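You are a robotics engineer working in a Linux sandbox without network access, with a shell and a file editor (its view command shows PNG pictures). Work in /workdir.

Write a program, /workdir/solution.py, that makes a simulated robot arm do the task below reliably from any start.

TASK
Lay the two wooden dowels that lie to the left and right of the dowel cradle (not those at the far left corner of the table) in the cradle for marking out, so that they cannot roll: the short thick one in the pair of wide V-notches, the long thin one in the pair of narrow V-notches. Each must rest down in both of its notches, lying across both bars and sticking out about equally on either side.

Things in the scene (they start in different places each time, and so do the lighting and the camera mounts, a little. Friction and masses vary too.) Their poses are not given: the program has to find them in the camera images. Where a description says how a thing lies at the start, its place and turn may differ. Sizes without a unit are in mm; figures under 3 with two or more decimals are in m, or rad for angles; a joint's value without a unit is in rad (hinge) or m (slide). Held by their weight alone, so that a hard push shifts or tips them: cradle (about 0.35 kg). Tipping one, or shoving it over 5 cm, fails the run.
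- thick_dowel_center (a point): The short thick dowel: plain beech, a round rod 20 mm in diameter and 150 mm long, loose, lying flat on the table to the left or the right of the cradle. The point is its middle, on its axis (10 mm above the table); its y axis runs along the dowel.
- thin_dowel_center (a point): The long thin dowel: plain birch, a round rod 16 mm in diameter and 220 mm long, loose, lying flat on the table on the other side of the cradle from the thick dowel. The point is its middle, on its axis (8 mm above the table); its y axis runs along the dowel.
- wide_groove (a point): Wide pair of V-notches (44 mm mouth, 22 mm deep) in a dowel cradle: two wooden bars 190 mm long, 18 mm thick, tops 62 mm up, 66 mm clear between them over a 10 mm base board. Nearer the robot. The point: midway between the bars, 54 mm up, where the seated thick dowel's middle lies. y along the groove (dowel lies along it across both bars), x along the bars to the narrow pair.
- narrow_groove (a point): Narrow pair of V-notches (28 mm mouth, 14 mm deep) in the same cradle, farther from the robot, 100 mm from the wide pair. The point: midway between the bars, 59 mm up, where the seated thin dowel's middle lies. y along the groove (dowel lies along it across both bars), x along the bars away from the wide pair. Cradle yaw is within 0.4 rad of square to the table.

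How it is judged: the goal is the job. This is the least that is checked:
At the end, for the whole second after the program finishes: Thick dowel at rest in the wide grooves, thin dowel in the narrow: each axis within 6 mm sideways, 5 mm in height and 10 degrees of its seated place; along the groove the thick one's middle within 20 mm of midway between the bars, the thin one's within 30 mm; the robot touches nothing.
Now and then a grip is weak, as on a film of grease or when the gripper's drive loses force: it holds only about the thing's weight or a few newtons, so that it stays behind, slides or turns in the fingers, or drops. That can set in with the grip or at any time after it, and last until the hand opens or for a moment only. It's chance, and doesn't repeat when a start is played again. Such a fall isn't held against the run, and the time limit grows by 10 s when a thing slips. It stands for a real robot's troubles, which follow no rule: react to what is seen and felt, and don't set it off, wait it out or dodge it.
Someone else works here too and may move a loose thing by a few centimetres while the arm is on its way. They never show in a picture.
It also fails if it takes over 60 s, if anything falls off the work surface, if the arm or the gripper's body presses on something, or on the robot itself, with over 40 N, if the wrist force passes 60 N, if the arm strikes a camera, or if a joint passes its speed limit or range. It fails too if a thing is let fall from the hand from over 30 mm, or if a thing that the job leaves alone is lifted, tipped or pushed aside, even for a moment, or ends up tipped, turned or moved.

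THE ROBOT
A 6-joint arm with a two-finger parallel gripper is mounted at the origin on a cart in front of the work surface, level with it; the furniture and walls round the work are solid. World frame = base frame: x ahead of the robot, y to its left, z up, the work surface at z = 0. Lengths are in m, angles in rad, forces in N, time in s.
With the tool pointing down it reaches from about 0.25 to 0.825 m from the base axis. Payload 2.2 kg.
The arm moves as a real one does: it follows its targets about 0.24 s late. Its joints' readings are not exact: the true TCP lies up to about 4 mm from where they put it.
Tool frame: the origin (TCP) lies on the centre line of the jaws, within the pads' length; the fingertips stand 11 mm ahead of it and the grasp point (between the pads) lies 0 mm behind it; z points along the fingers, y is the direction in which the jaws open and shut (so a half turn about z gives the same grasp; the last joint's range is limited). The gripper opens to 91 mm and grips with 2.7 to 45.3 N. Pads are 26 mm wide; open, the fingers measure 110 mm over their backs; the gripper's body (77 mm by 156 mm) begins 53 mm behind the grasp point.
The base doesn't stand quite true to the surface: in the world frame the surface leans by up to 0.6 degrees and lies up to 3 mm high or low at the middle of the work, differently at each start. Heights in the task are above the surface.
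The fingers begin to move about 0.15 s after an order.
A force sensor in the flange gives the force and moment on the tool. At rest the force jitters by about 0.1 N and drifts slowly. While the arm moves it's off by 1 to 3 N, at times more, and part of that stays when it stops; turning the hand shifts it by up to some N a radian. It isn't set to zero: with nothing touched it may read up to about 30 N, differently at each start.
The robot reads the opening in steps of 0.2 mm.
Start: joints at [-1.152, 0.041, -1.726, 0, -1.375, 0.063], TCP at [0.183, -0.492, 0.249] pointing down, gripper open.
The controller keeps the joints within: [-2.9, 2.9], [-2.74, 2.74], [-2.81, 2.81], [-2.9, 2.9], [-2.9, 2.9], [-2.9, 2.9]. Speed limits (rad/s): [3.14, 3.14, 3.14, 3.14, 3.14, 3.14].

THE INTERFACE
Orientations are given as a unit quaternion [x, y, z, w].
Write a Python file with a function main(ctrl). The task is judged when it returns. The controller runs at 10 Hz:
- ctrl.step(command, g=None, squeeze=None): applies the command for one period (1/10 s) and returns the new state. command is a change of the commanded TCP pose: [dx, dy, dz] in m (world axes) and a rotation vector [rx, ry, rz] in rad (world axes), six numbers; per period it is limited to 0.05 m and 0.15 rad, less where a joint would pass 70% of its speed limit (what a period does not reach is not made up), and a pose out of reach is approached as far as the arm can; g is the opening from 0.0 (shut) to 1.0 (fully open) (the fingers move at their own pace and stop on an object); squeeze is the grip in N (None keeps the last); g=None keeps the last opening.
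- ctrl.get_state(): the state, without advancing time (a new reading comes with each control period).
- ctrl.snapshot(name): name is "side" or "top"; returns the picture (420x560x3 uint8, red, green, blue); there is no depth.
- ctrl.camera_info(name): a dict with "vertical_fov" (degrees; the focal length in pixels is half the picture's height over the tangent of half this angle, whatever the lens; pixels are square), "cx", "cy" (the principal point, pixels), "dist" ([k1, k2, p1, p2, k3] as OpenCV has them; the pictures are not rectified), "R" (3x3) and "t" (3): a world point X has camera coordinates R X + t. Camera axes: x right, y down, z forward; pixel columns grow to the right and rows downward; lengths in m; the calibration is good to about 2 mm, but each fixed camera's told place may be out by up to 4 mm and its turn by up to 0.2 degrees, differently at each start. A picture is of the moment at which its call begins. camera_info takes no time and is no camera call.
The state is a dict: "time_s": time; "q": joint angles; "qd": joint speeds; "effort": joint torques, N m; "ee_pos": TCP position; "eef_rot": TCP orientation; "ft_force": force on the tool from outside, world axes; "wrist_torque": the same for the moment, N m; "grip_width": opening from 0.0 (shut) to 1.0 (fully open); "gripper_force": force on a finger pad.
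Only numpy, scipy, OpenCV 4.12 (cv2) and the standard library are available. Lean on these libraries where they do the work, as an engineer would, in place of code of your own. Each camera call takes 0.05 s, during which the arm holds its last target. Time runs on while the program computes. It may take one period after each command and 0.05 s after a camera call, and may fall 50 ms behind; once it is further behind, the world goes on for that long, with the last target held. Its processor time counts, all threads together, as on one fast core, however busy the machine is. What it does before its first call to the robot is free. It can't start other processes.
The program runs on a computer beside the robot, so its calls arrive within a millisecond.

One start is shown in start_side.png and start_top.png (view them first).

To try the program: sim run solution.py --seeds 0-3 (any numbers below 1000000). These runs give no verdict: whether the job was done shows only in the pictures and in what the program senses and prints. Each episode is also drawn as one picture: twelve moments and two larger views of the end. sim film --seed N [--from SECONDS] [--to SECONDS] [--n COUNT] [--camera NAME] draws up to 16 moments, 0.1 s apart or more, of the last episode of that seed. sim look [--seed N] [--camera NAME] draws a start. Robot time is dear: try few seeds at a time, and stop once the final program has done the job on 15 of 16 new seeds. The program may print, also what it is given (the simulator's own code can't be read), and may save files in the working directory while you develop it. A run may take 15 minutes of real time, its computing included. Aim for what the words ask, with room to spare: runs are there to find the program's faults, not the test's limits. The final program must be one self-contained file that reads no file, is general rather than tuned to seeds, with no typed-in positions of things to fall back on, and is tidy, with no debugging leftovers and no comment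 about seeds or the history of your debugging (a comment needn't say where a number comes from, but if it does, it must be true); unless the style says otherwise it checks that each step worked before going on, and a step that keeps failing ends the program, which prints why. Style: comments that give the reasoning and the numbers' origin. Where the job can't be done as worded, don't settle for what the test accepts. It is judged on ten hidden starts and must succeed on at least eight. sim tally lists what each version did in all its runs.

View /workdir/start_side.png

View /workdir/start_top.png

```bash
cd /workdir; ls -la; sim --help; sim run --help; sim look --help; sim film --help; nproc; python3 -c "import cv2,scipy;print(cv2.__version__,scipy.__version__)"
```

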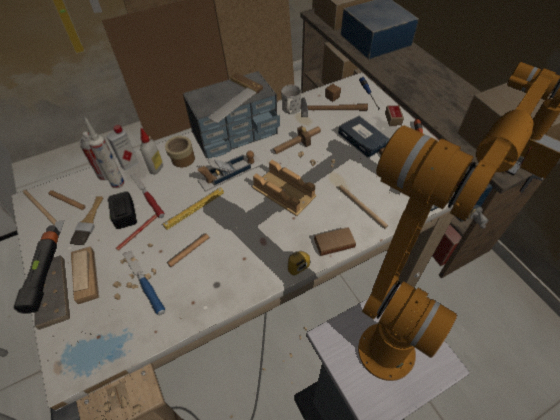

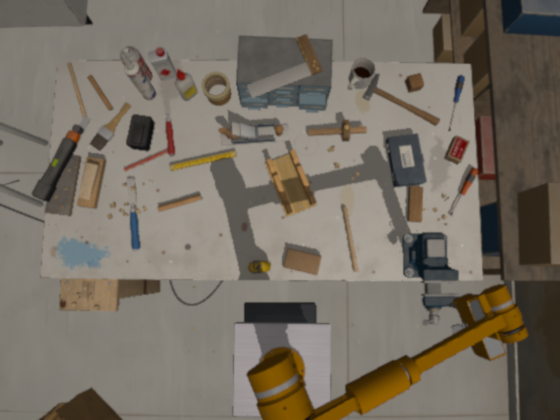

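```text
total 628
drwxr-xr-x  3 agent agent   4096 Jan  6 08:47 .
drwxr-xr-x 23 root  root    4096 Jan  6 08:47 ..
drwxr-xr-x  2 agent agent   4096 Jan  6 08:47 pics
-rw-r--r--  1 agent agent 378600 Jan  1  1970 start_side.png
-rw-r--r--  1 agent agent 249153 Jan  1  1970 start_top.png
usage: sim [-h] {run,look,film,tally} ...

positional arguments:
  {run,look,film,tally}

options:
  -h, --help            show this help message and exit
usage: sim run [-h] [--seeds SEEDS] [--film] program

positional arguments:
  program

options:
  -h, --help     show this help message and exit
  --seeds SEEDS
  --film
usage: sim look [-h] [--seed SEED] [--camera CAMERA]

options:
  -h, --help       show this help message and exit
  --seed SEED
  --camera CAMERA
usage: sim film [-h] [--seed SEED] [--from START] [--to STOP] [--n N]
                [--camera CAMERA]

options:
  -h, --help       show this help message and exit
  --seed SEED
  --from START
  --to STOP
  --n N
  --camera CAMERA
4
4.12.0 1.16.1
```

```bash
cd /workdir; mkdir -p data; cat > grab.py <<'E'
import numpy as np, cv2, pickle, os, glob
def main(ctrl):
    n=len(glob.glob('/workdir/data/s*.pkl'))
    d={'state':ctrl.get_state()}
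    for c in ('top','side'):
        d[c]=[ctrl.snapshot(c) for _ in range(3)]
        d[c+'_info']=ctrl.camera_info(c)
    if n==0: print(d['state'],d['top_info'],d['side_info'])
    pickle.dump(d,open('/workdir/data/s%03d_%d.pkl'%(n,os.getpid()),'wb'))
E
time sim run grab.py --seeds 0-3; ls data pics; sim look --seed 5; sim tally
```

```text
seed 0: ran (1.6 s)
  peaks (forces smoothed over 0.04 s; joint_speed as a share of its limit): {'wrist_N': 0.02, 'joint_speed': 0.0}
  printed:
    {'time_s': 0.0, 'q': array([-1.15240199e+00,  4.16261644e-02, -1.72704990e+00,  1.34120862e-04,
           -1.37459867e+00,  6.25867357e-02]), 'qd': array([ 0.00143382, -0.00080589, -0.00279823, -0.00138698, -0.00229806,
           -0.00014425]), 'effort': array([-3.05745535e-02, -1.37376807e+01,  1.72949013e+01, -4.62947682e-01,
           -5.00961154e-03,  3.08358680e-03]), 'ee_pos': array([ 0.18275452, -0.49174383,  0.24864501]), 'eef_rot': array([ 8.21073055e-01, -5.70822500e-01, -6.85148298e-04, -4.92182205e-04]), 'ft_force': array([  4.28951101,   7.56101022, -12.62109517]), 'wrist_torque': array([ 0.24747575, -0.02477035,  0.06986071]), 'gripper_force': 0.0, 'grip_width': 1.0005256241787124} {'vertical_fov': 49.46205540098734, 'cx': 278.2894665271245, 'cy': 212.84587289302755, 'dist': array([-0.06051203,  0.        ,  0.        ,  0.        ,  0.        ]), 'R': array([[ 0.00405039, -0.99998586, -0.00344591],
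           [-0.98932793, -0.00350527, -0.14566384],
           [ 0.1456497 ,  0.00399913, -0.98932814]]), 't': array([0.02020566, 0.54016906, 1.46144132])} {'vertical_fov': 54.73291128283437, 'cx': 284.6053040695374, 'cy': 205.80919229325647, 'dist': array([-0.01118932,  0.        ,  0.        ,  0.        ,  0.        ]), 'R': array([[-0.50291773, -0.86417868, -0.01640033],
           [-0.66430342,  0.39859827, -0.63231352],
           [ 0.552969  , -0.30710688, -0.77453899]]), 't': array([0.25431502, 0.39222393, 1.09315805])}
seed 1: ran (1.6 s)
  peaks (forces smoothed over 0.04 s; joint_speed as a share of its limit): {'wrist_N': 0.01, 'joint_speed': 0.0}
  printed:
    {'time_s': 0.0, 'q': array([-1.15240728e+00,  4.16285285e-02, -1.72705774e+00,  1.23149175e-04,
           -1.37459561e+00,  6.26029517e-02]), 'qd': array([-5.11502417e-04,  5.63329002e-04, -2.58616959e-03,  8.04684218e-05,
            3.71965081e-03,  1.99001974e-03]), 'effort': array([ 1.12096671e-01, -1.97449750e+01,  1.72848627e+01, -4.44761739e-01,
           -3.51241352e-03,  7.30272304e-03]), 'ee_pos': array([ 0.18274822, -0.49174415,  0.24864026]), 'eef_rot': array([ 8.21067528e-01, -5.70830445e-01, -6.90997176e-04, -4.89431086e-04]), 'ft_force': array([ 0.93714503, -7.69540788, -3.26766727]), 'wrist_torque': array([0.02050298, 0.00293416, 0.00822662]), 'gripper_force': 0.0, 'grip_width': 1.0005256241787124} {'vertical_fov': 49.46205540098734, 'cx': 278.2894665271245, 'cy': 212.84587289302755, 'dist': array([-0.06051203,  0.        ,  0.        ,  0.        ,  0.        ]), 'R': array([[-0.01920842, -0.99980177,  0.00524064],
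           [-0.99311454,  0.01847358, -0.11568163],
           [ 0.11556188, -0.00742661, -0.99327252]]), 't': array([0.01261062, 0.50934123, 1.47144684])} {'vertical_fov': 54.73291128283437, 'cx': 284.6053040695374, 'cy': 205.80919229325647, 'dist': array([-0.01118932,  0.        ,  0.        ,  0.        ,  0.        ]), 'R': array([[-5.17729933e-01, -8.55544104e-01, -4.83682115e-05],
           [-6.76357919e-01,  4.09330574e-01, -6.12363002e-01],
           [ 5.23923354e-01, -3.17005942e-01, -7.90576721e-01]]), 't': array([0.25367963, 0.39096049, 1.11692271])}
seed 2: ran (1.6 s)
  peaks (forces smoothed over 0.04 s; joint_speed as a share of its limit): {'wrist_N': 0.02, 'joint_speed': 0.0}
  printed:
    {'time_s': 0.0, 'q': array([-1.15238526e+00,  4.16317364e-02, -1.72705485e+00,  1.34417176e-04,
           -1.37460395e+00,  6.26079226e-02]), 'qd': array([-0.00117962, -0.00142054,  0.00148523,  0.00075424,  0.00074879,
           -0.00267857]), 'effort': array([-6.35661863e-02, -1.37458167e+01,  1.27918859e+01, -4.67051374e-01,
           -3.41644788e-03, -5.59813354e-03]), 'ee_pos': array([ 0.18276141, -0.49173756,  0.24863957]), 'eef_rot': array([ 8.21071762e-01, -5.70824348e-01, -6.91841997e-04, -4.96390424e-04]), 'ft_force': array([ -0.32682576,  -2.5318017 , -10.96076002]), 'wrist_torque': array([ 0.06426422, -0.16403421,  0.03676917]), 'gripper_force': 0.0, 'grip_width': 1.0005256241787124} {'vertical_fov': 49.46205540098734, 'cx': 278.2894665271245, 'cy': 212.84587289302755, 'dist': array([-0.06051203,  0.        ,  0.        ,  0.        ,  0.        ]), 'R': array([[-0.02885344, -0.99949478, -0.01332876],
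           [-0.98926011,  0.03046437, -0.14295577],
           [ 0.1432896 ,  0.00906084, -0.98963932]]), 't': array([0.02540228, 0.52289227, 1.48482577])} {'vertical_fov': 54.73291128283437, 'cx': 284.6053040695374, 'cy': 205.80919229325647, 'dist': array([-0.01118932,  0.        ,  0.        ,  0.        ,  0.        ]), 'R': array([[-0.48210568, -0.87578369, -0.02402172],
           [-0.676838  ,  0.38971859, -0.6245076 ],
           [ 0.55629528, -0.28481985, -0.78064922]]), 't': array([0.27938393, 0.40746524, 1.09043255])}
seed 3: ran (1.6 s)
  peaks (forces smoothed over 0.04 s; joint_speed as a share of its limit): {'wrist_N': 0.02, 'joint_speed': 0.0}
  printed:
    {'time_s': 0.0, 'q': array([-1.15238544e+00,  4.16351656e-02, -1.72705860e+00,  1.36633156e-04,
           -1.37458488e+00,  6.26000350e-02]), 'qd': array([-1.39113938e-03,  1.62765601e-03,  5.55636444e-04,  1.66178802e-03,
            5.43235775e-05, -1.72910730e-03]), 'effort': array([-1.37058303e-01, -1.38815043e+01,  1.27595693e+01, -4.67789722e-01,
           -1.49814057e-02, -1.23533996e-03]), 'ee_pos': array([ 0.18276354, -0.49174103,  0.24863577]), 'eef_rot': array([ 8.21073839e-01, -5.70821369e-01, -6.86187867e-04, -4.94237807e-04]), 'ft_force': array([3.71698502, 0.31450386, 0.99060731]), 'wrist_torque': array([-0.00845446, -0.04808316,  0.03408142]), 'gripper_force': 0.0, 'grip_width': 1.0005256241787124} {'vertical_fov': 49.46205540098734, 'cx': 278.2894665271245, 'cy': 212.84587289302755, 'dist': array([-0.06051203,  0.        ,  0.        ,  0.        ,  0.        ]), 'R': array([[-0.01242872, -0.99989269, -0.00775494],
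           [-0.99004796,  0.01339287, -0.14009164],
           [ 0.14018046,  0.0059366 , -0.99010817]]), 't': array([0.01749034, 0.52032692, 1.47802713])} {'vertical_fov': 54.73291128283437, 'cx': 284.6053040695374, 'cy': 205.80919229325647, 'dist': array([-0.01118932,  0.        ,  0.        ,  0.        ,  0.        ]), 'R': array([[-0.43766265, -0.89903872,  0.01344587],
           [-0.70056582,  0.33159364, -0.63186486],
           [ 0.56361241, -0.28596336, -0.77496194]]), 't': array([0.24314703, 0.40333428, 1.09382061])}
4 run
data:
s000_865.pkl
s000_869.pkl
s000_870.pkl
s000_871.pkl

pics:
picture: /workdir/pics/look_1.png
version 1, grab.py: 4 runs, on seeds 0-3; peak wrist force 0 N, highest fall 0 mm, largest shift of a thing to be left alone 0 mm
The program as it stands hasn't run.

real	0m8.026s
user	0m0.028s
sys	0m0.008s
```

```bash
cd /workdir; cat > show.py <<'E'
import pickle,glob,cv2,numpy as np
fs=sorted(glob.glob('data/s*.pkl'))
T=[];S=[]
for f in fs:
    d=pickle.load(open(f,'rb'))
    a=np.array(d['top'],float);print(f,a.std(0,ddof=1).mean(), -d['top_info']['R'].T@d['top_info']['t'],-d['side_info']['R'].T@d['side_info']['t'])
    T.append(cv2.resize(d['top'][0][110:290,130:430,::-1],None,fx=3.2,fy=3.2,interpolation=cv2.INTER_CUBIC))
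    S.append(cv2.resize(d['side'][0][120:300,130:430,::-1],None,fx=3.2,fy=3.2,interpolation=cv2.INTER_CUBIC))
cv2.imwrite('t.png',np.vstack([np.hstack(T[:2]),np.hstack(T[2:4])]))
cv2.imwrite('s.png',np.vstack([np.hstack(S[:2]),np.hstack(S[2:4])]))
E
python3 show.py
```

View /workdir/t.png

View /workdir/s.png

View /workdir/pics/look_1.png

```text
data/s000_865.pkl 0.3561115374776538 [0.32146401 0.01625433 1.52459775] [-0.21602729  0.3991502   1.09887287]
data/s000_869.pkl 0.36372241799084337 [0.30817546 0.00174534 1.53643583] [-0.22751229  0.39764813  1.09925278]
data/s000_870.pkl 0.3559682551571873 [ 0.30524932 -0.00399391  1.54453102] [-0.19612195  0.39645995  1.11242175]
data/s000_871.pkl 0.36871494551116063 [0.33603325 0.01412663 1.52040304] [-0.18941513  0.41107317  1.1224351 ]
```

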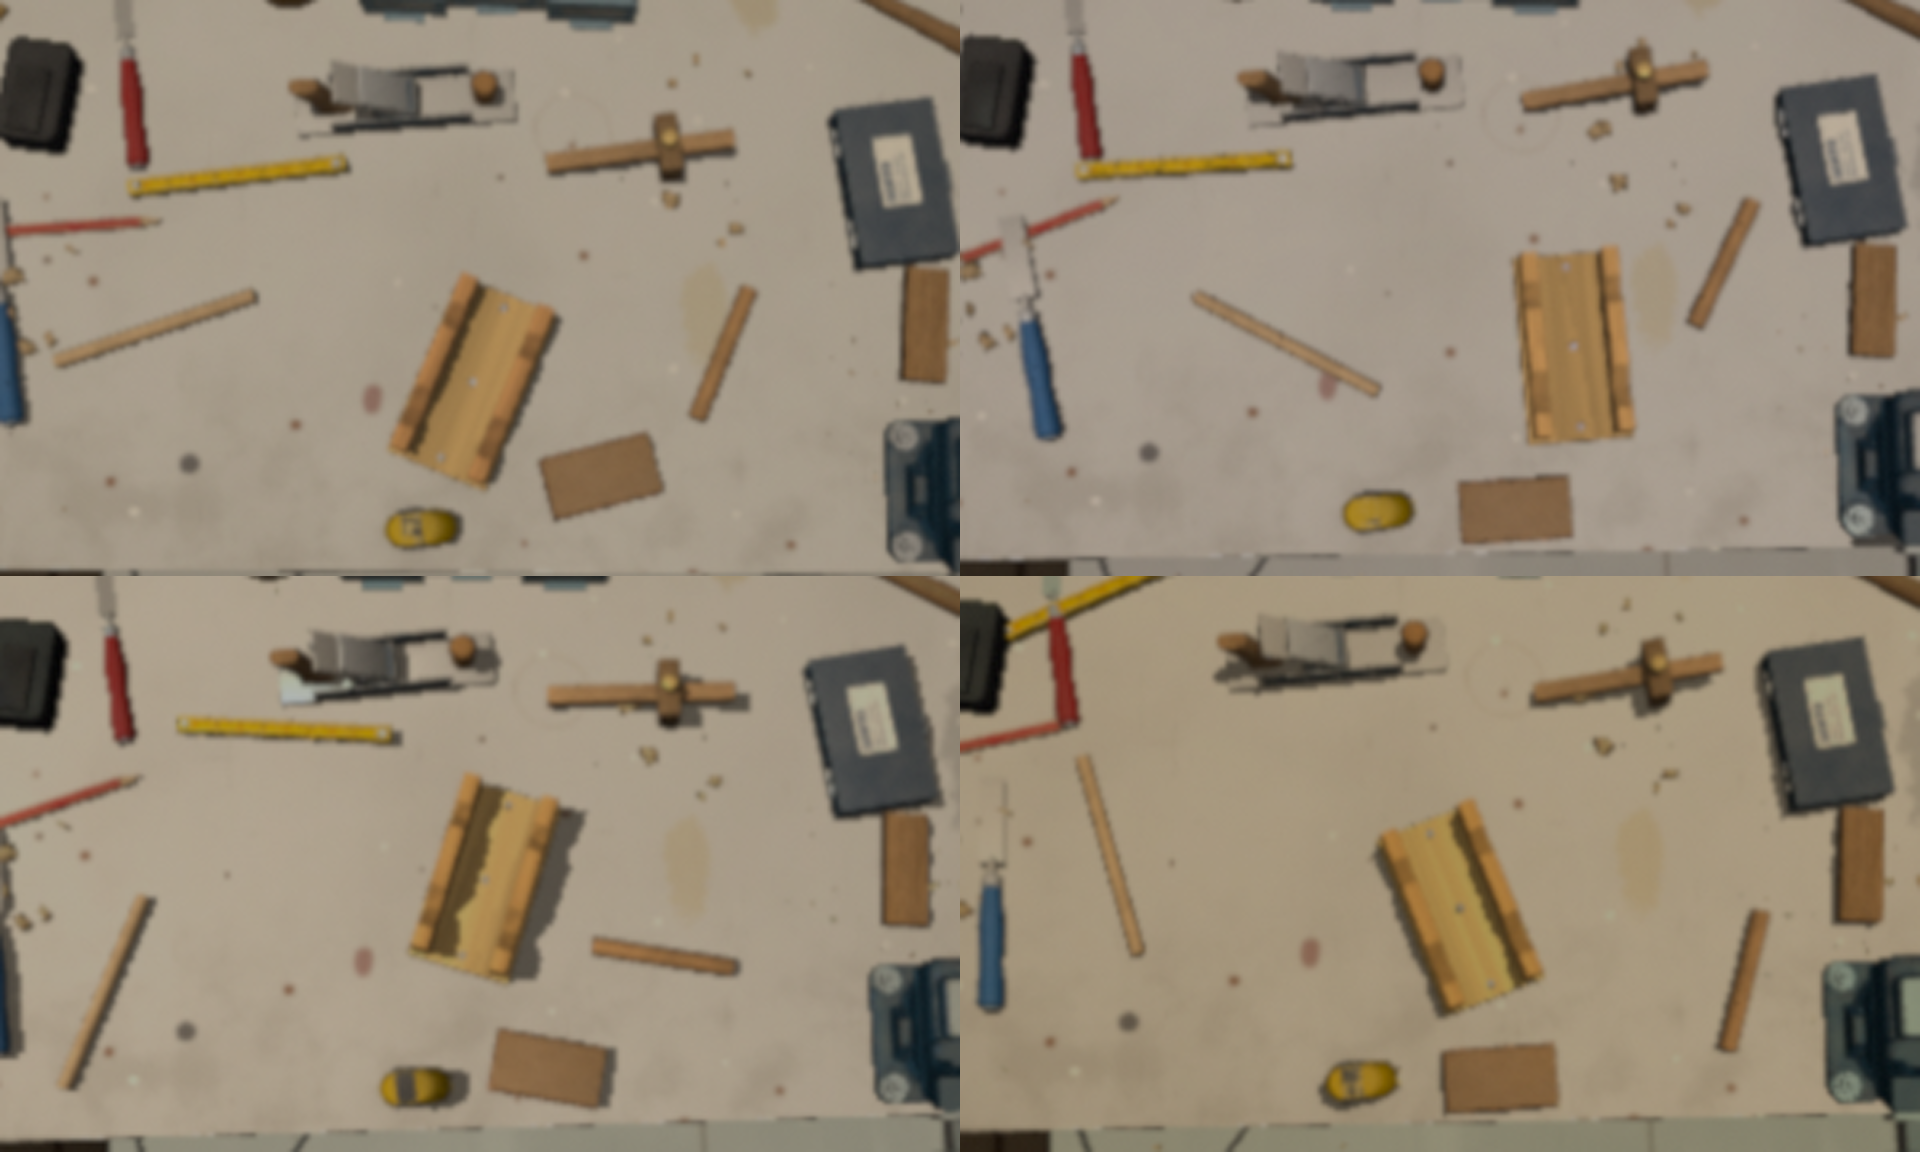

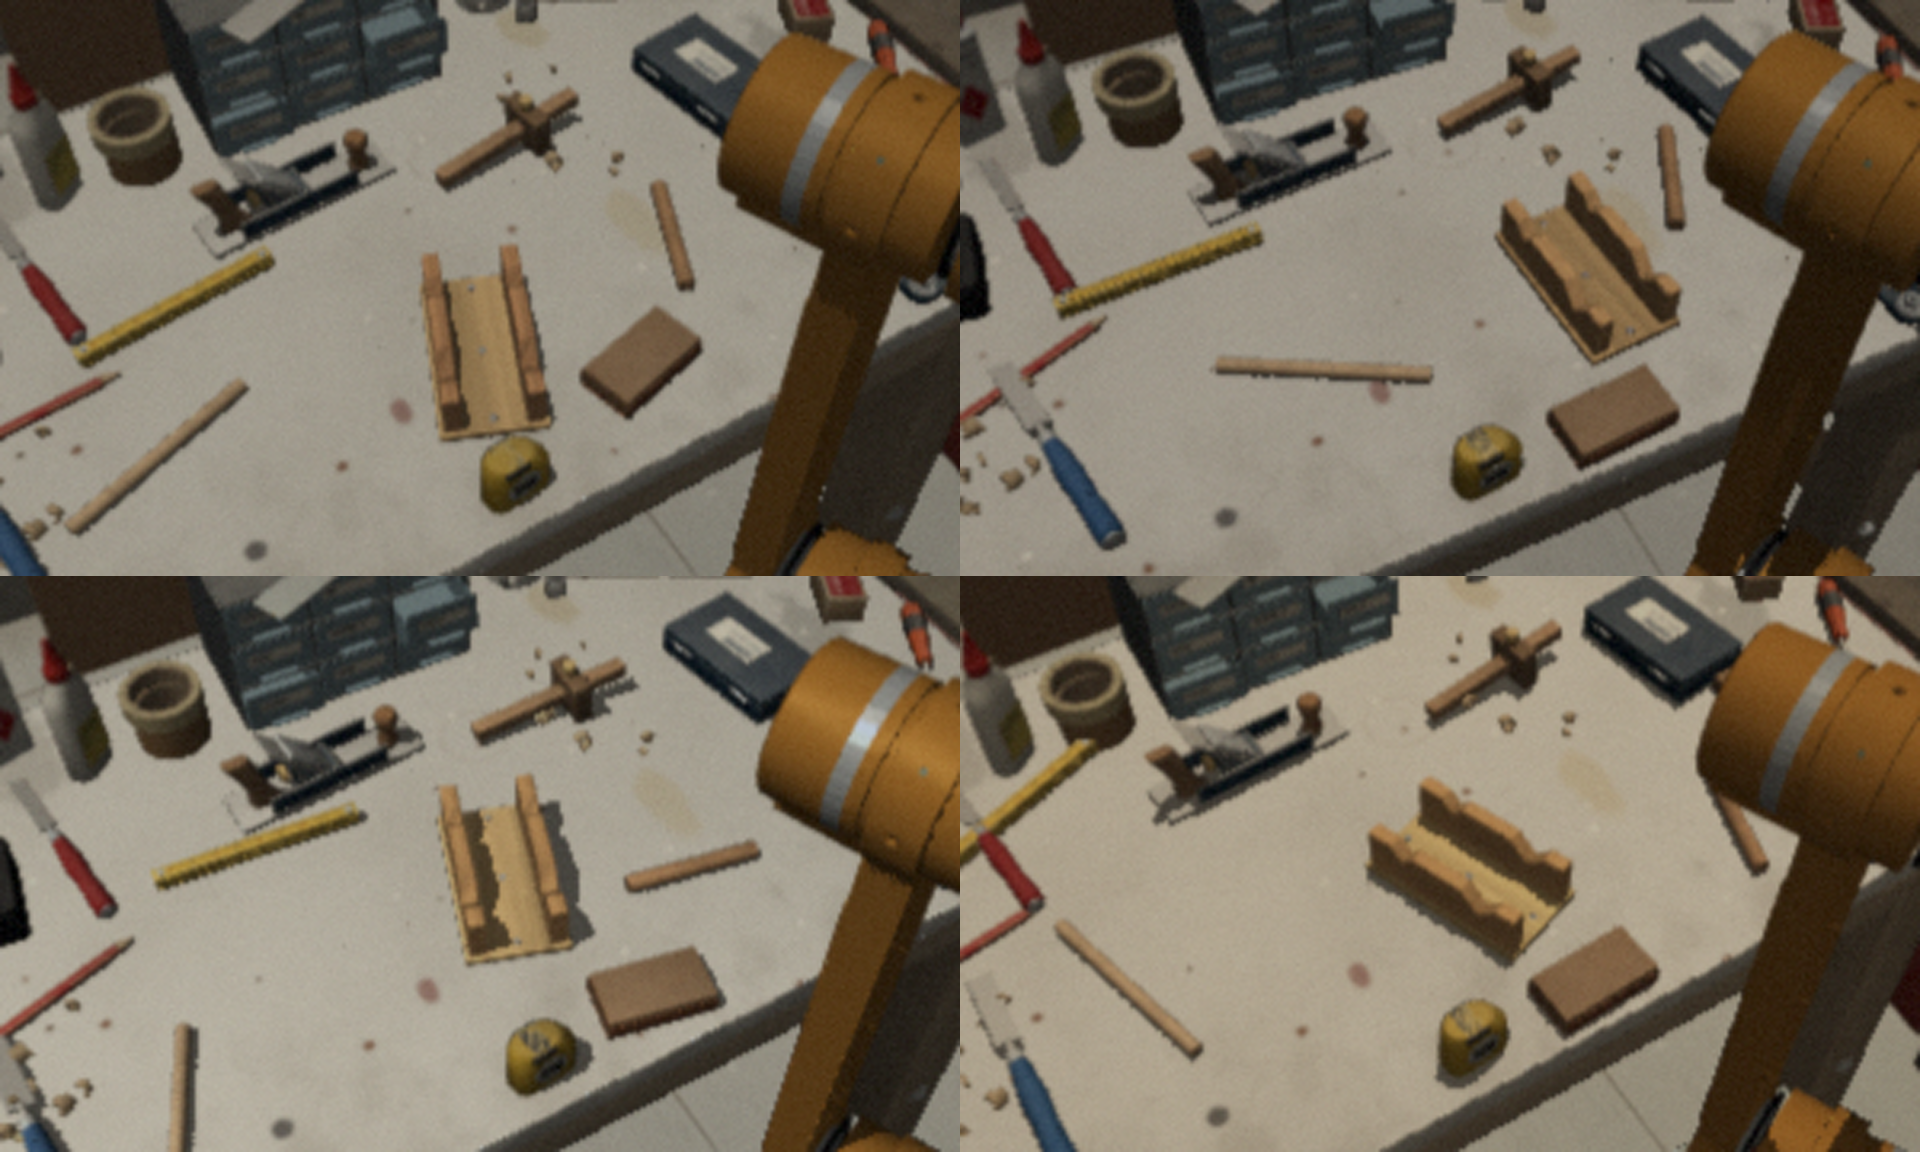

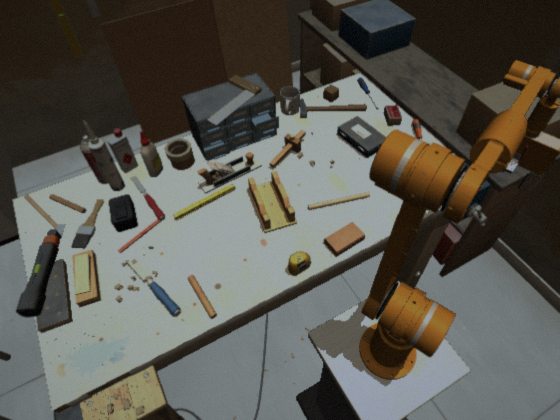

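```bash
cd /workdir; mkdir -p looks; time (for s in $(seq 4 39); do p=$(sim look --seed $s --camera top | sed 's/picture: //'); mv $p looks/top_$s.png; done); python3 - <<'E'
import cv2,numpy as np
I=[cv2.imread(f'looks/top_{s}.png') for s in range(4,40)]
print(I[0].shape)
I=[i[100:290,110:440] for i in I]
cv2.imwrite('t.png',np.vstack([np.hstack(I[r*6:r*6+6]) for r in range(6)]))
E
```

View /workdir/t.png

```text
(420, 560, 3)

real	1m4.154s
user	0m1.041s
sys	0m0.296s
```

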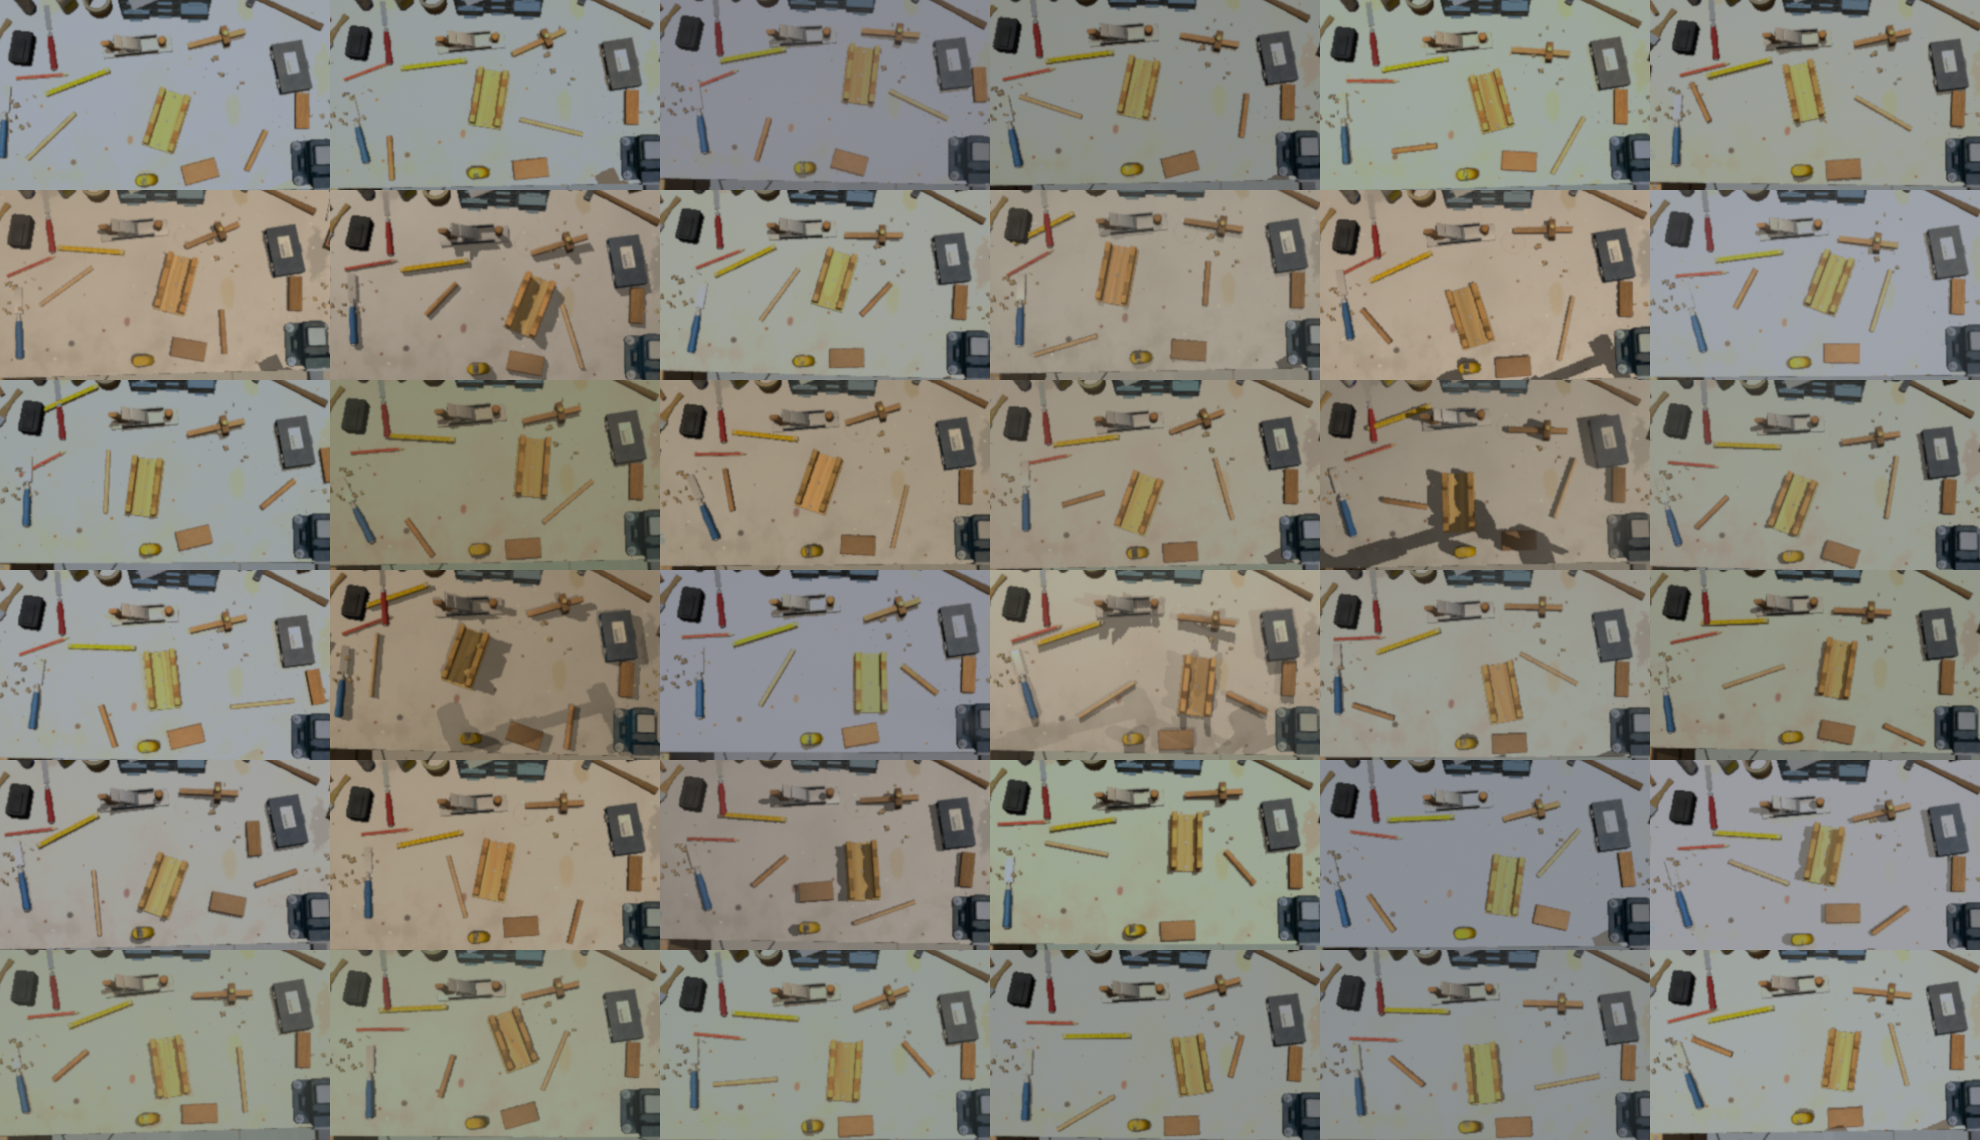

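```bash
cd /workdir; sim run grab.py --seeds 11,17,20,23 | grep -c ran; cat > feat.py <<'E'
import pickle,glob,cv2,numpy as np
fs=sorted(glob.glob('data/s*.pkl'))
out=[]
ims=[pickle.load(open(f,'rb'))['top'][0] for f in fs]+[cv2.imread(f'looks/top_{s}.png')[...,::-1] for s in (10,25,6)]
for im in ims[-8:]:
    im=im[100:290,110:440].astype(np.float32)
    t=np.median(im.reshape(-1,3),0)
    n=im/t
    f=n[...,0]-n[...,2]
    c=np.log((n[...,0]+.03)/(n[...,2]+.03))
    h=np.log((n[...,0]+.03)/(n[...,1]+.03))
    g=lambda a:cv2.cvtColor(np.clip(a,0,255).astype(np.uint8),cv2.COLOR_GRAY2BGR)
    out.append(np.hstack([np.clip(n[...,::-1]*180,0,255).astype(np.uint8),g(f*350+50),g(c*200+50),g(h*400+50)]))
cv2.imwrite('t.png',cv2.resize(np.vstack(out[1:]),None,fx=1.4,fy=1.4))
E
python3 feat.py; ls data
```

View /workdir/t.png

```text
4
s000_865.pkl
s000_869.pkl
s000_870.pkl
s000_871.pkl
s004_1429.pkl
s004_1431.pkl
s004_1432.pkl
s004_1434.pkl
```

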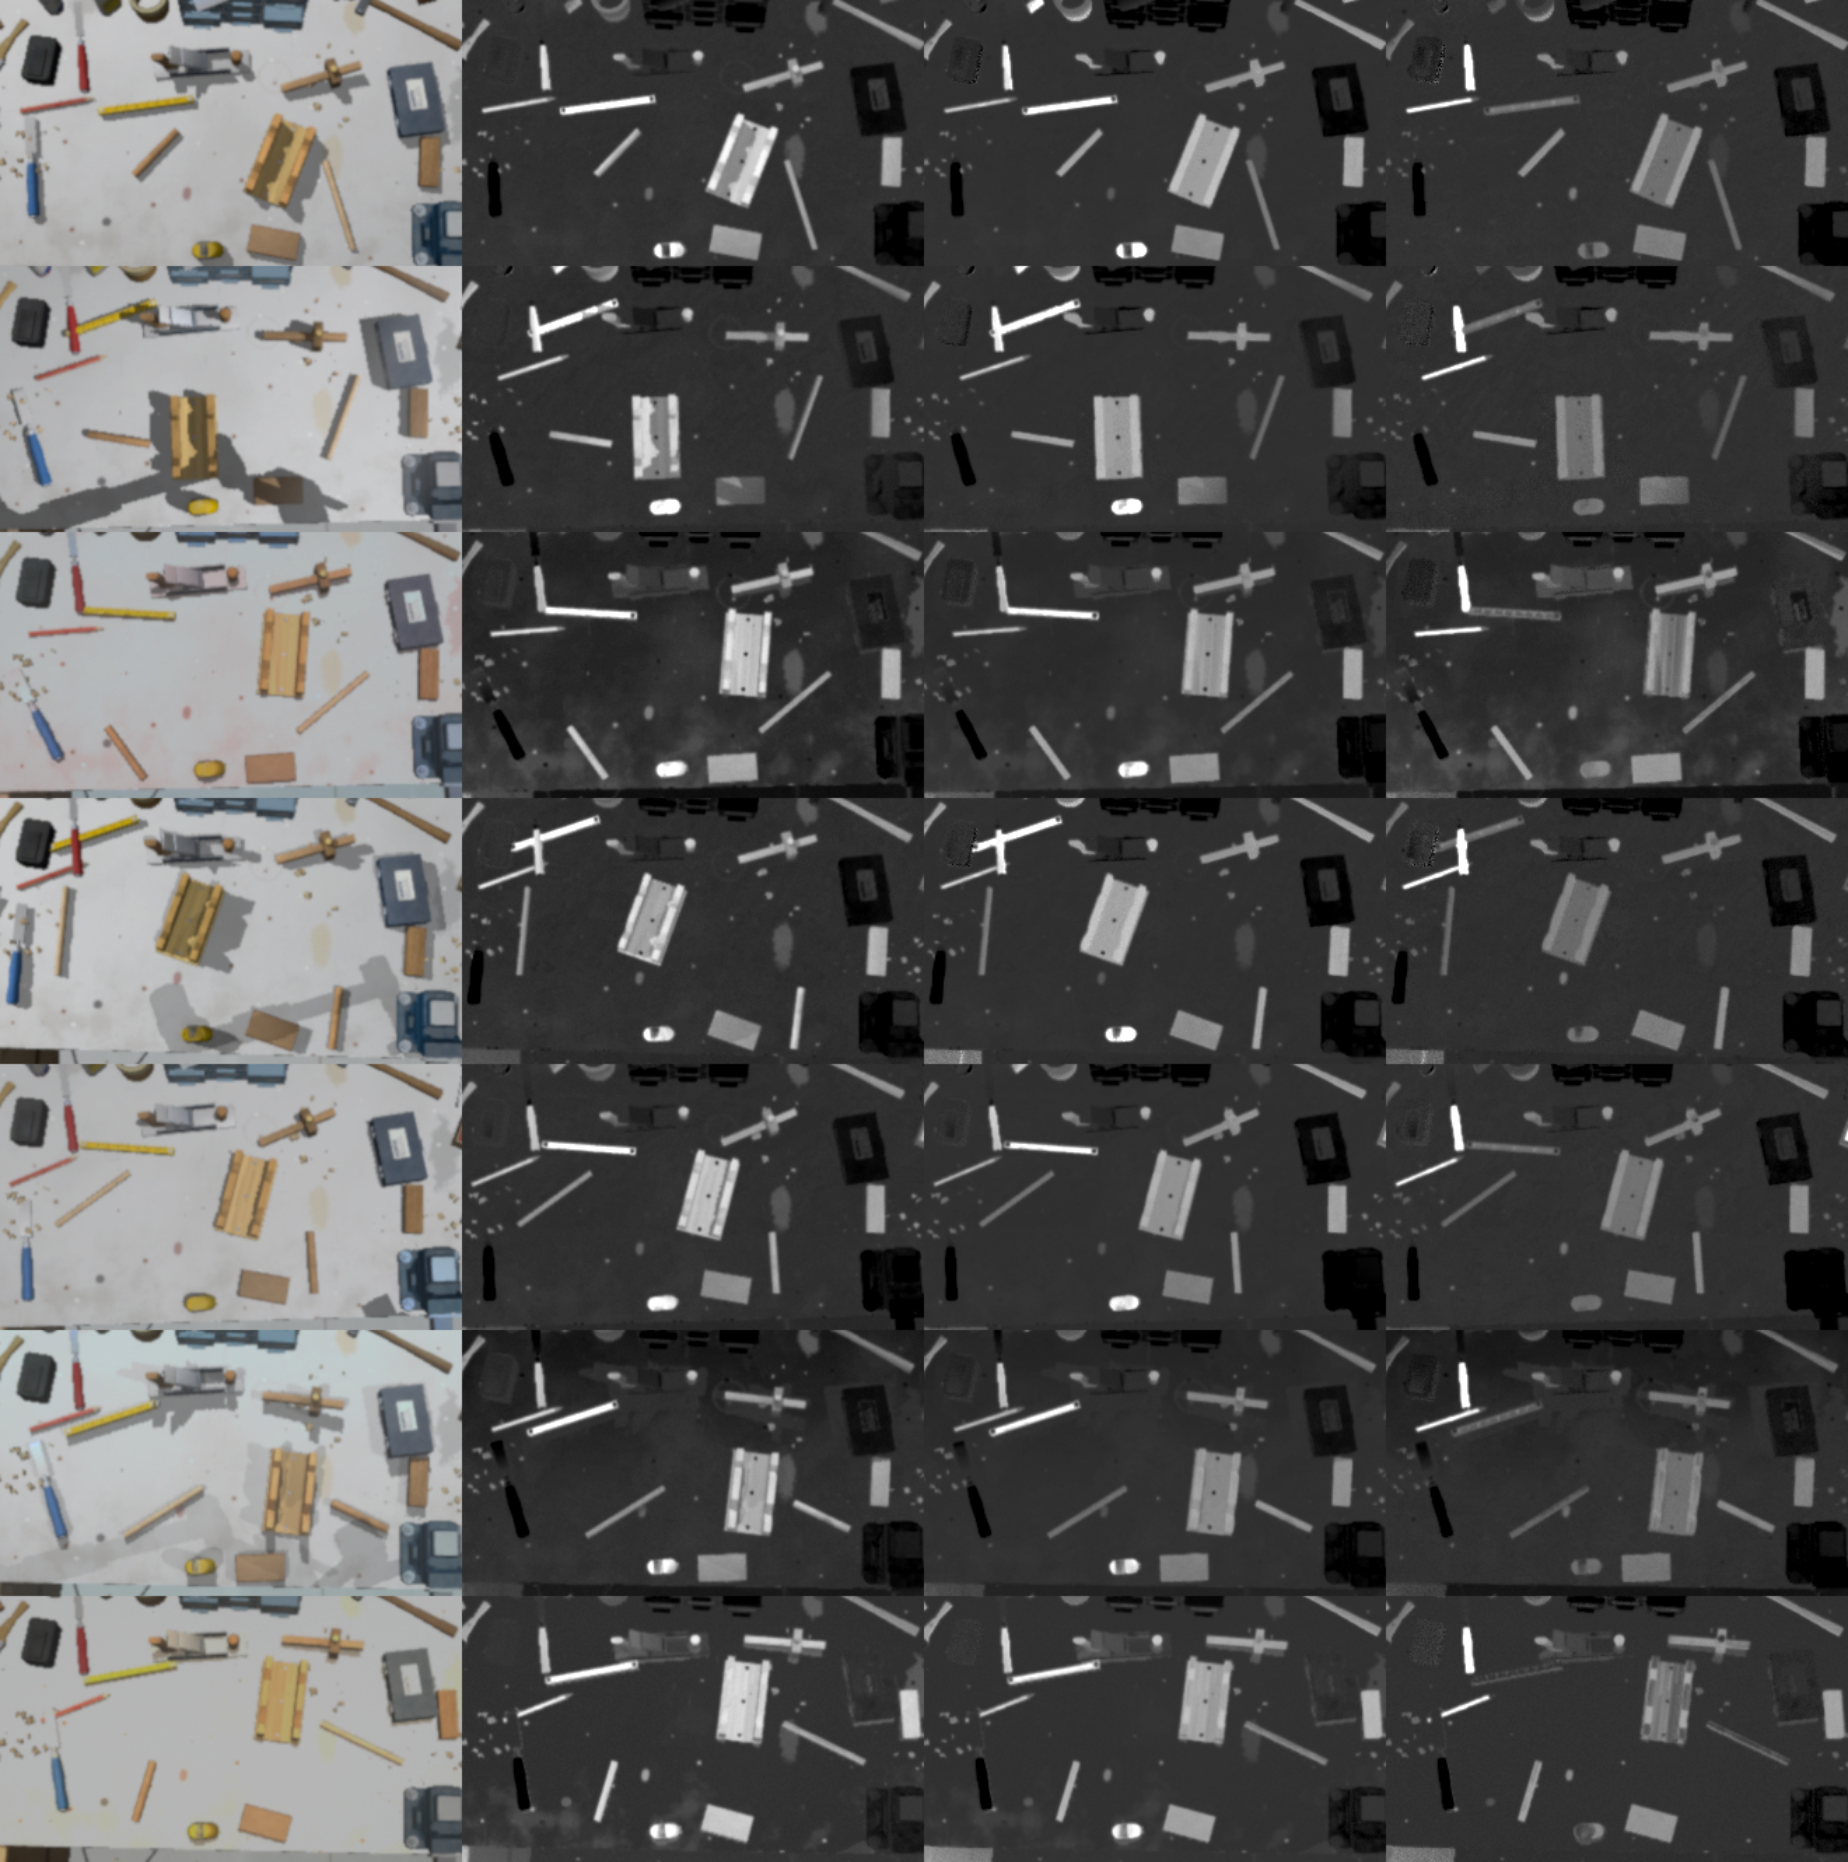

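```bash
cd /workdir; cat > geo.py <<'E'
import pickle,glob,cv2,numpy as np,time
from scipy.optimize import least_squares
def proj(info,X):
    X=np.asarray(X,float);P=X@info['R'].T+info['t'];u=P[...,:2]/P[...,2:]
    r2=(u**2).sum(-1,keepdims=True);f=210/np.tan(np.radians(info['vertical_fov'])/2)
    return u*(1+info['dist'][0]*r2)*f+[info['cx'],info['cy']]
def chroma(im):
    im=im.astype(np.float32)+3
    c=np.log(im[...,0]/im[...,2]);return c-np.median(c[130:270,150:400])
def render(info,p,g,box):
    x0,y0,w,h=box;S=4
    c,s=np.cos(p[2]),np.sin(p[2]);R=np.array([[c,-s,0],[s,c,0],[0,0,1]])
    def prism(img,prof,ya,yb):
        A=[np.array([[x,y,z] for x,z in prof])@R.T+[p[0],p[1],0] for y in (ya,yb)]
        a,b=[np.round(((proj(info,q)-[x0,y0]+.5)*S-.5)*16).astype(np.int32) for q in A]
        cv2.fillPoly(img,[a],255,8,4);cv2.fillPoly(img,[b],255,8,4)
        for i in range(len(a)):cv2.fillConvexPoly(img,np.array([a[i],a[i-1],b[i-1],b[i]]),255,8,4)
    L,W,xw=g
    B=np.zeros((h*S,w*S),np.uint8);prism(B,[(-L,0),(L,0),(L,.01),(-L,.01)],-W,W)
    T=np.zeros_like(B);H=.062;xn=xw+.1
    prof=[(-.095,.01),(.095,.01),(.095,H),(xn+.014,H),(xn,H-.014),(xn-.014,H),(xw+.022,H),(xw,H-.022),(xw-.022,H),(-.095,H)]
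    prism(T,prof,.033,.051);prism(T,prof,-.051,-.033)
    B[T>0]=0
    return [cv2.GaussianBlur(cv2.resize(i,(w,h),interpolation=cv2.INTER_AREA).astype(np.float32)/255,(0,0),.8) for i in (B,T)]
V=[]
for f in sorted(glob.glob('data/s*.pkl')):
    d=pickle.load(open(f,'rb'));info=d['top_info'];c=chroma(d['top'][0])
    gx,gy=np.meshgrid(np.arange(.3,.75,.004),np.arange(-.3,.3,.004),indexing='ij')
    uv=proj(info,np.dstack([gx,gy,gx*0+.04])).astype(np.float32)
    m=(cv2.remap(c,uv[...,0],uv[...,1],1)>.25).astype(np.uint8)
    m=cv2.morphologyEx(cv2.morphologyEx(m,cv2.MORPH_CLOSE,np.ones((3,3))),cv2.MORPH_OPEN,cv2.getStructuringElement(2,(19,19)))
    n,l,st,_=cv2.connectedComponentsWithStats(m);k=1+st[1:,4].argmax();P=np.c_[gx[l==k],gy[l==k]]
    v=np.linalg.eigh(np.cov(P.T))[1][:,1];p0=[*P.mean(0),np.arctan(v[1]/v[0])]
    row=[]
    for cam in ('top','side'):
        info=d[cam+'_info'];c=chroma(d[cam][0]);u=proj(info,[p0[0],p0[1],.03]).astype(int)
        box=(u[0]-45,u[1]-45,90,90);I=c[box[1]:box[1]+90,box[0]:box[0]+90]
        B,T=render(info,p0,(.095,.057,-.05),box);M=cv2.dilate(((B+T)>.5).astype(np.uint8),np.ones((9,9)))>0
        def res(q):
            B,T=render(info,q[:3],q[3:],box);A=np.c_[B[M],T[M],np.ones(M.sum())]
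            return A@np.linalg.lstsq(A,I[M],rcond=None)[0]-I[M]
        q0=np.r_[p0,.095,.057,-.05];h=np.array([.001,.001,.01,.001,.001,.002])
        jac=lambda q:np.stack([(res(q+e)-res(q-e))/(2*e.sum()) for e in np.diag(h)],1)
        r=least_squares(res,q0,jac,x_scale=h,loss='soft_l1',f_scale=.1,max_nfev=15)
        print(cam,np.round(r.x*1000,1),r.fun.std().round(3))
        R=np.zeros((90,90));R[M]=r.fun
        row+= [I*200+40,R*300+128]
    V.append(np.hstack(row))
V=np.hstack([np.vstack(V[:4]),np.vstack(V[4:8])])
cv2.imwrite('t.png',cv2.resize(np.clip(V,0,255).astype(np.uint8),None,fx=2.6,fy=2.6,interpolation=0))
E
python3 geo.py
```

View /workdir/t.png

```text
top [ 489.5   25.2 -388.4   98.5   53.7  -41.7] 0.035
side [ 482.3   30.1 -389.1   96.6   54.6  -46.6] 0.054
top [ 504.9 -131.8   62.7   97.8   52.   -49.3] 0.04
side [ 504.9 -130.5   51.8   97.2   52.   -50.6] 0.055
top [ 555.2   -1.6 -328.    97.7   53.1  -64.5] 0.036
side [ 555.     5.5 -327.5   96.4   54.7  -47.9] 0.038
top [508.7 -21.1 357.2  97.8  52.6 -45.8] 0.038
side [510.5 -28.6 357.3  96.9  51.8 -48.6] 0.048
top [ 540.7  -92.1 -377.3   97.6   54.   -20.3] 0.037
side [ 553.5  -88.1 -378.9   97.9   53.9  -51. ] 0.043
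top [499.2  91.4  21.3  98.4  55.  -52.5] 0.039
side [504.3  94.1  14.   97.7  54.1 -49.5] 0.062
top [ 600.7 -101.5 -110.1   98.1   52.8  -47. ] 0.045
side [ 604.7 -107.6 -114.1   97.6   52.8  -49.6] 0.062
top [ 612.2  100.3 -309.2   97.7   52.8  -50.8] 0.041
side [ 610.5  103.9 -309.3   97.3   55.    64.3] 0.12
```

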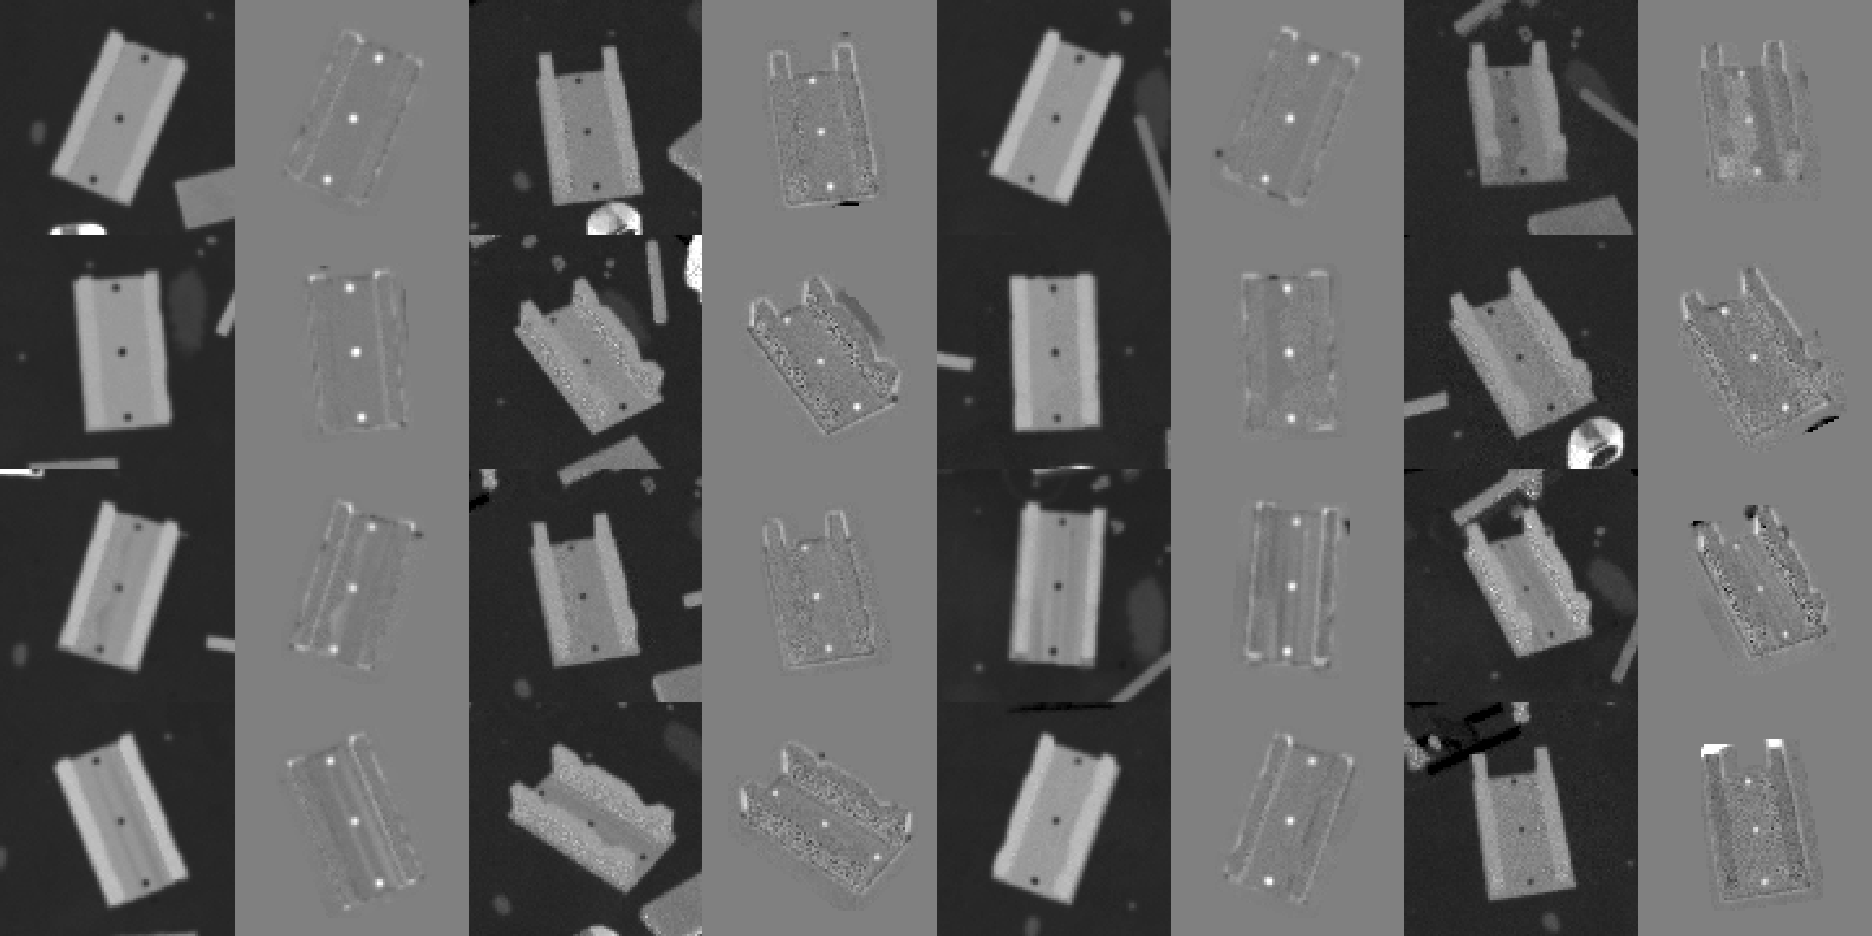

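```bash
cd /workdir; cat > dw.py <<'E'
import pickle,glob,cv2,numpy as np
exec(open('geo.py').read().split('V=[]')[0])
for f in sorted(glob.glob('data/s*.pkl'))[:4]:
    d=pickle.load(open(f,'rb'));info=d['top_info'];c=chroma(d['top'][0])
    gx,gy=np.meshgrid(np.arange(.2,.85,.002),np.arange(-.55,.55,.002),indexing='ij')
    uv=proj(info,np.dstack([gx,gy,gx*0+.01])).astype(np.float32)
    o=cv2.remap(c,uv[...,0],uv[...,1],1)
    n,l,st,_=cv2.connectedComponentsWithStats((o>.15).astype(np.uint8));print(f)
    for k in range(1,n):
        if st[k,4]>300:
            P=np.c_[gx[l==k],gy[l==k]];w,v=np.linalg.eigh(np.cov(P.T))
            print(P.mean(0).round(4),np.sqrt(12*w).round(3),np.arctan(v[1,1]/v[0,1]).round(3),np.percentile(o[l==k],80).round(2))
E
python3 dw.py
```

```text
data/s000_865.pkl
[0.2671 0.4854] [0.048 0.138] -1.464 0.34
[0.3381 0.078 ] [0.036 0.071] -1.482 1.3
[ 0.393  -0.1075] [0.065 0.117] -1.318 0.45
[0.4908 0.0256] [0.114 0.203] -0.385 0.65
[ 0.5225 -0.2364] [0.021 0.148] -0.397 0.56
[ 0.5528 -0.4517] [0.049 0.122] -0.062 0.58
[0.5453 0.3616] [0.015 0.22 ] -1.24 0.35
[0.6557 0.4486] [0.014 0.156] -1.502 0.6
[0.7112 0.2789] [0.023 0.237] -1.452 1.5
[ 0.7404 -0.1592] [0.043 0.188] -1.426 0.48
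[0.7799 0.3933] [0.024 0.119] 0.142 1.0
[0.8001 0.196 ] [0.022 0.062] 1.04 0.53
data/s000_869.pkl
[0.2608 0.4841] [0.055 0.153] -1.407 0.35
[ 0.3348 -0.069 ] [0.064 0.115] -1.527 0.45
[0.3348 0.0739] [0.037 0.07 ] -1.481 1.32
[ 0.5065 -0.1341] [0.116 0.203] 0.054 0.63
[0.509  0.1659] [0.021 0.217] 1.057 0.35
[ 0.5508 -0.4551] [0.049 0.122] -0.071 0.58
[ 0.5933 -0.2966] [0.019 0.151] -0.467 0.56
[0.61   0.5076] [0.03 0.06] -1.155 0.52
[0.6527 0.4058] [0.015 0.098] -1.196 0.61
[0.7311 0.3193] [0.105 0.271] 1.257 1.28
[ 0.7927 -0.1943] [0.046 0.185] -1.386 0.49
[0.795  0.1938] [0.023 0.061] 1.05 0.52
data/s000_870.pkl
[0.2656 0.4834] [0.05  0.142] -1.459 0.37
[ 0.3538 -0.0599] [0.065 0.118] 1.372 0.46
[0.3384 0.0773] [0.037 0.076] -1.521 1.44
[0.4469 0.4081] [0.016 0.217] -0.4 0.36
[ 0.4678 -0.1861] [0.02  0.152] 1.382 0.57
[ 0.5572 -0.0011] [0.115 0.204] -0.327 0.69
[ 0.5545 -0.45  ] [0.05  0.123] -0.066 0.6
[0.6538 0.4622] [0.014 0.167] -1.276 0.62
[0.7284 0.2123] [0.023 0.236] 1.485 1.57
[ 0.7555 -0.1824] [0.043 0.187] -1.571 0.5
[0.7794 0.3952] [0.023 0.117] 0.132 0.97
data/s000_871.pkl
[0.2621 0.4854] [0.046 0.139] -1.461 0.37
[ 0.3325 -0.0599] [0.065 0.116] -1.514 0.46
[0.3322 0.0827] [0.038 0.071] -1.461 1.51
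[ 0.4286 -0.3165] [0.021 0.15 ] -0.285 0.58
[ 0.5105 -0.0221] [0.114 0.202] 0.355 0.72
[0.5735 0.3439] [0.015 0.22 ] 0.282 0.37
[ 0.5479 -0.4453] [0.05  0.122] -0.065 0.61
[0.7654 0.4271] [0.114 0.219] -0.562 1.0
[ 0.7542 -0.2123] [0.043 0.187] -1.401 0.5
[0.7917 0.2012] [0.023 0.062] 1.009 0.55
```

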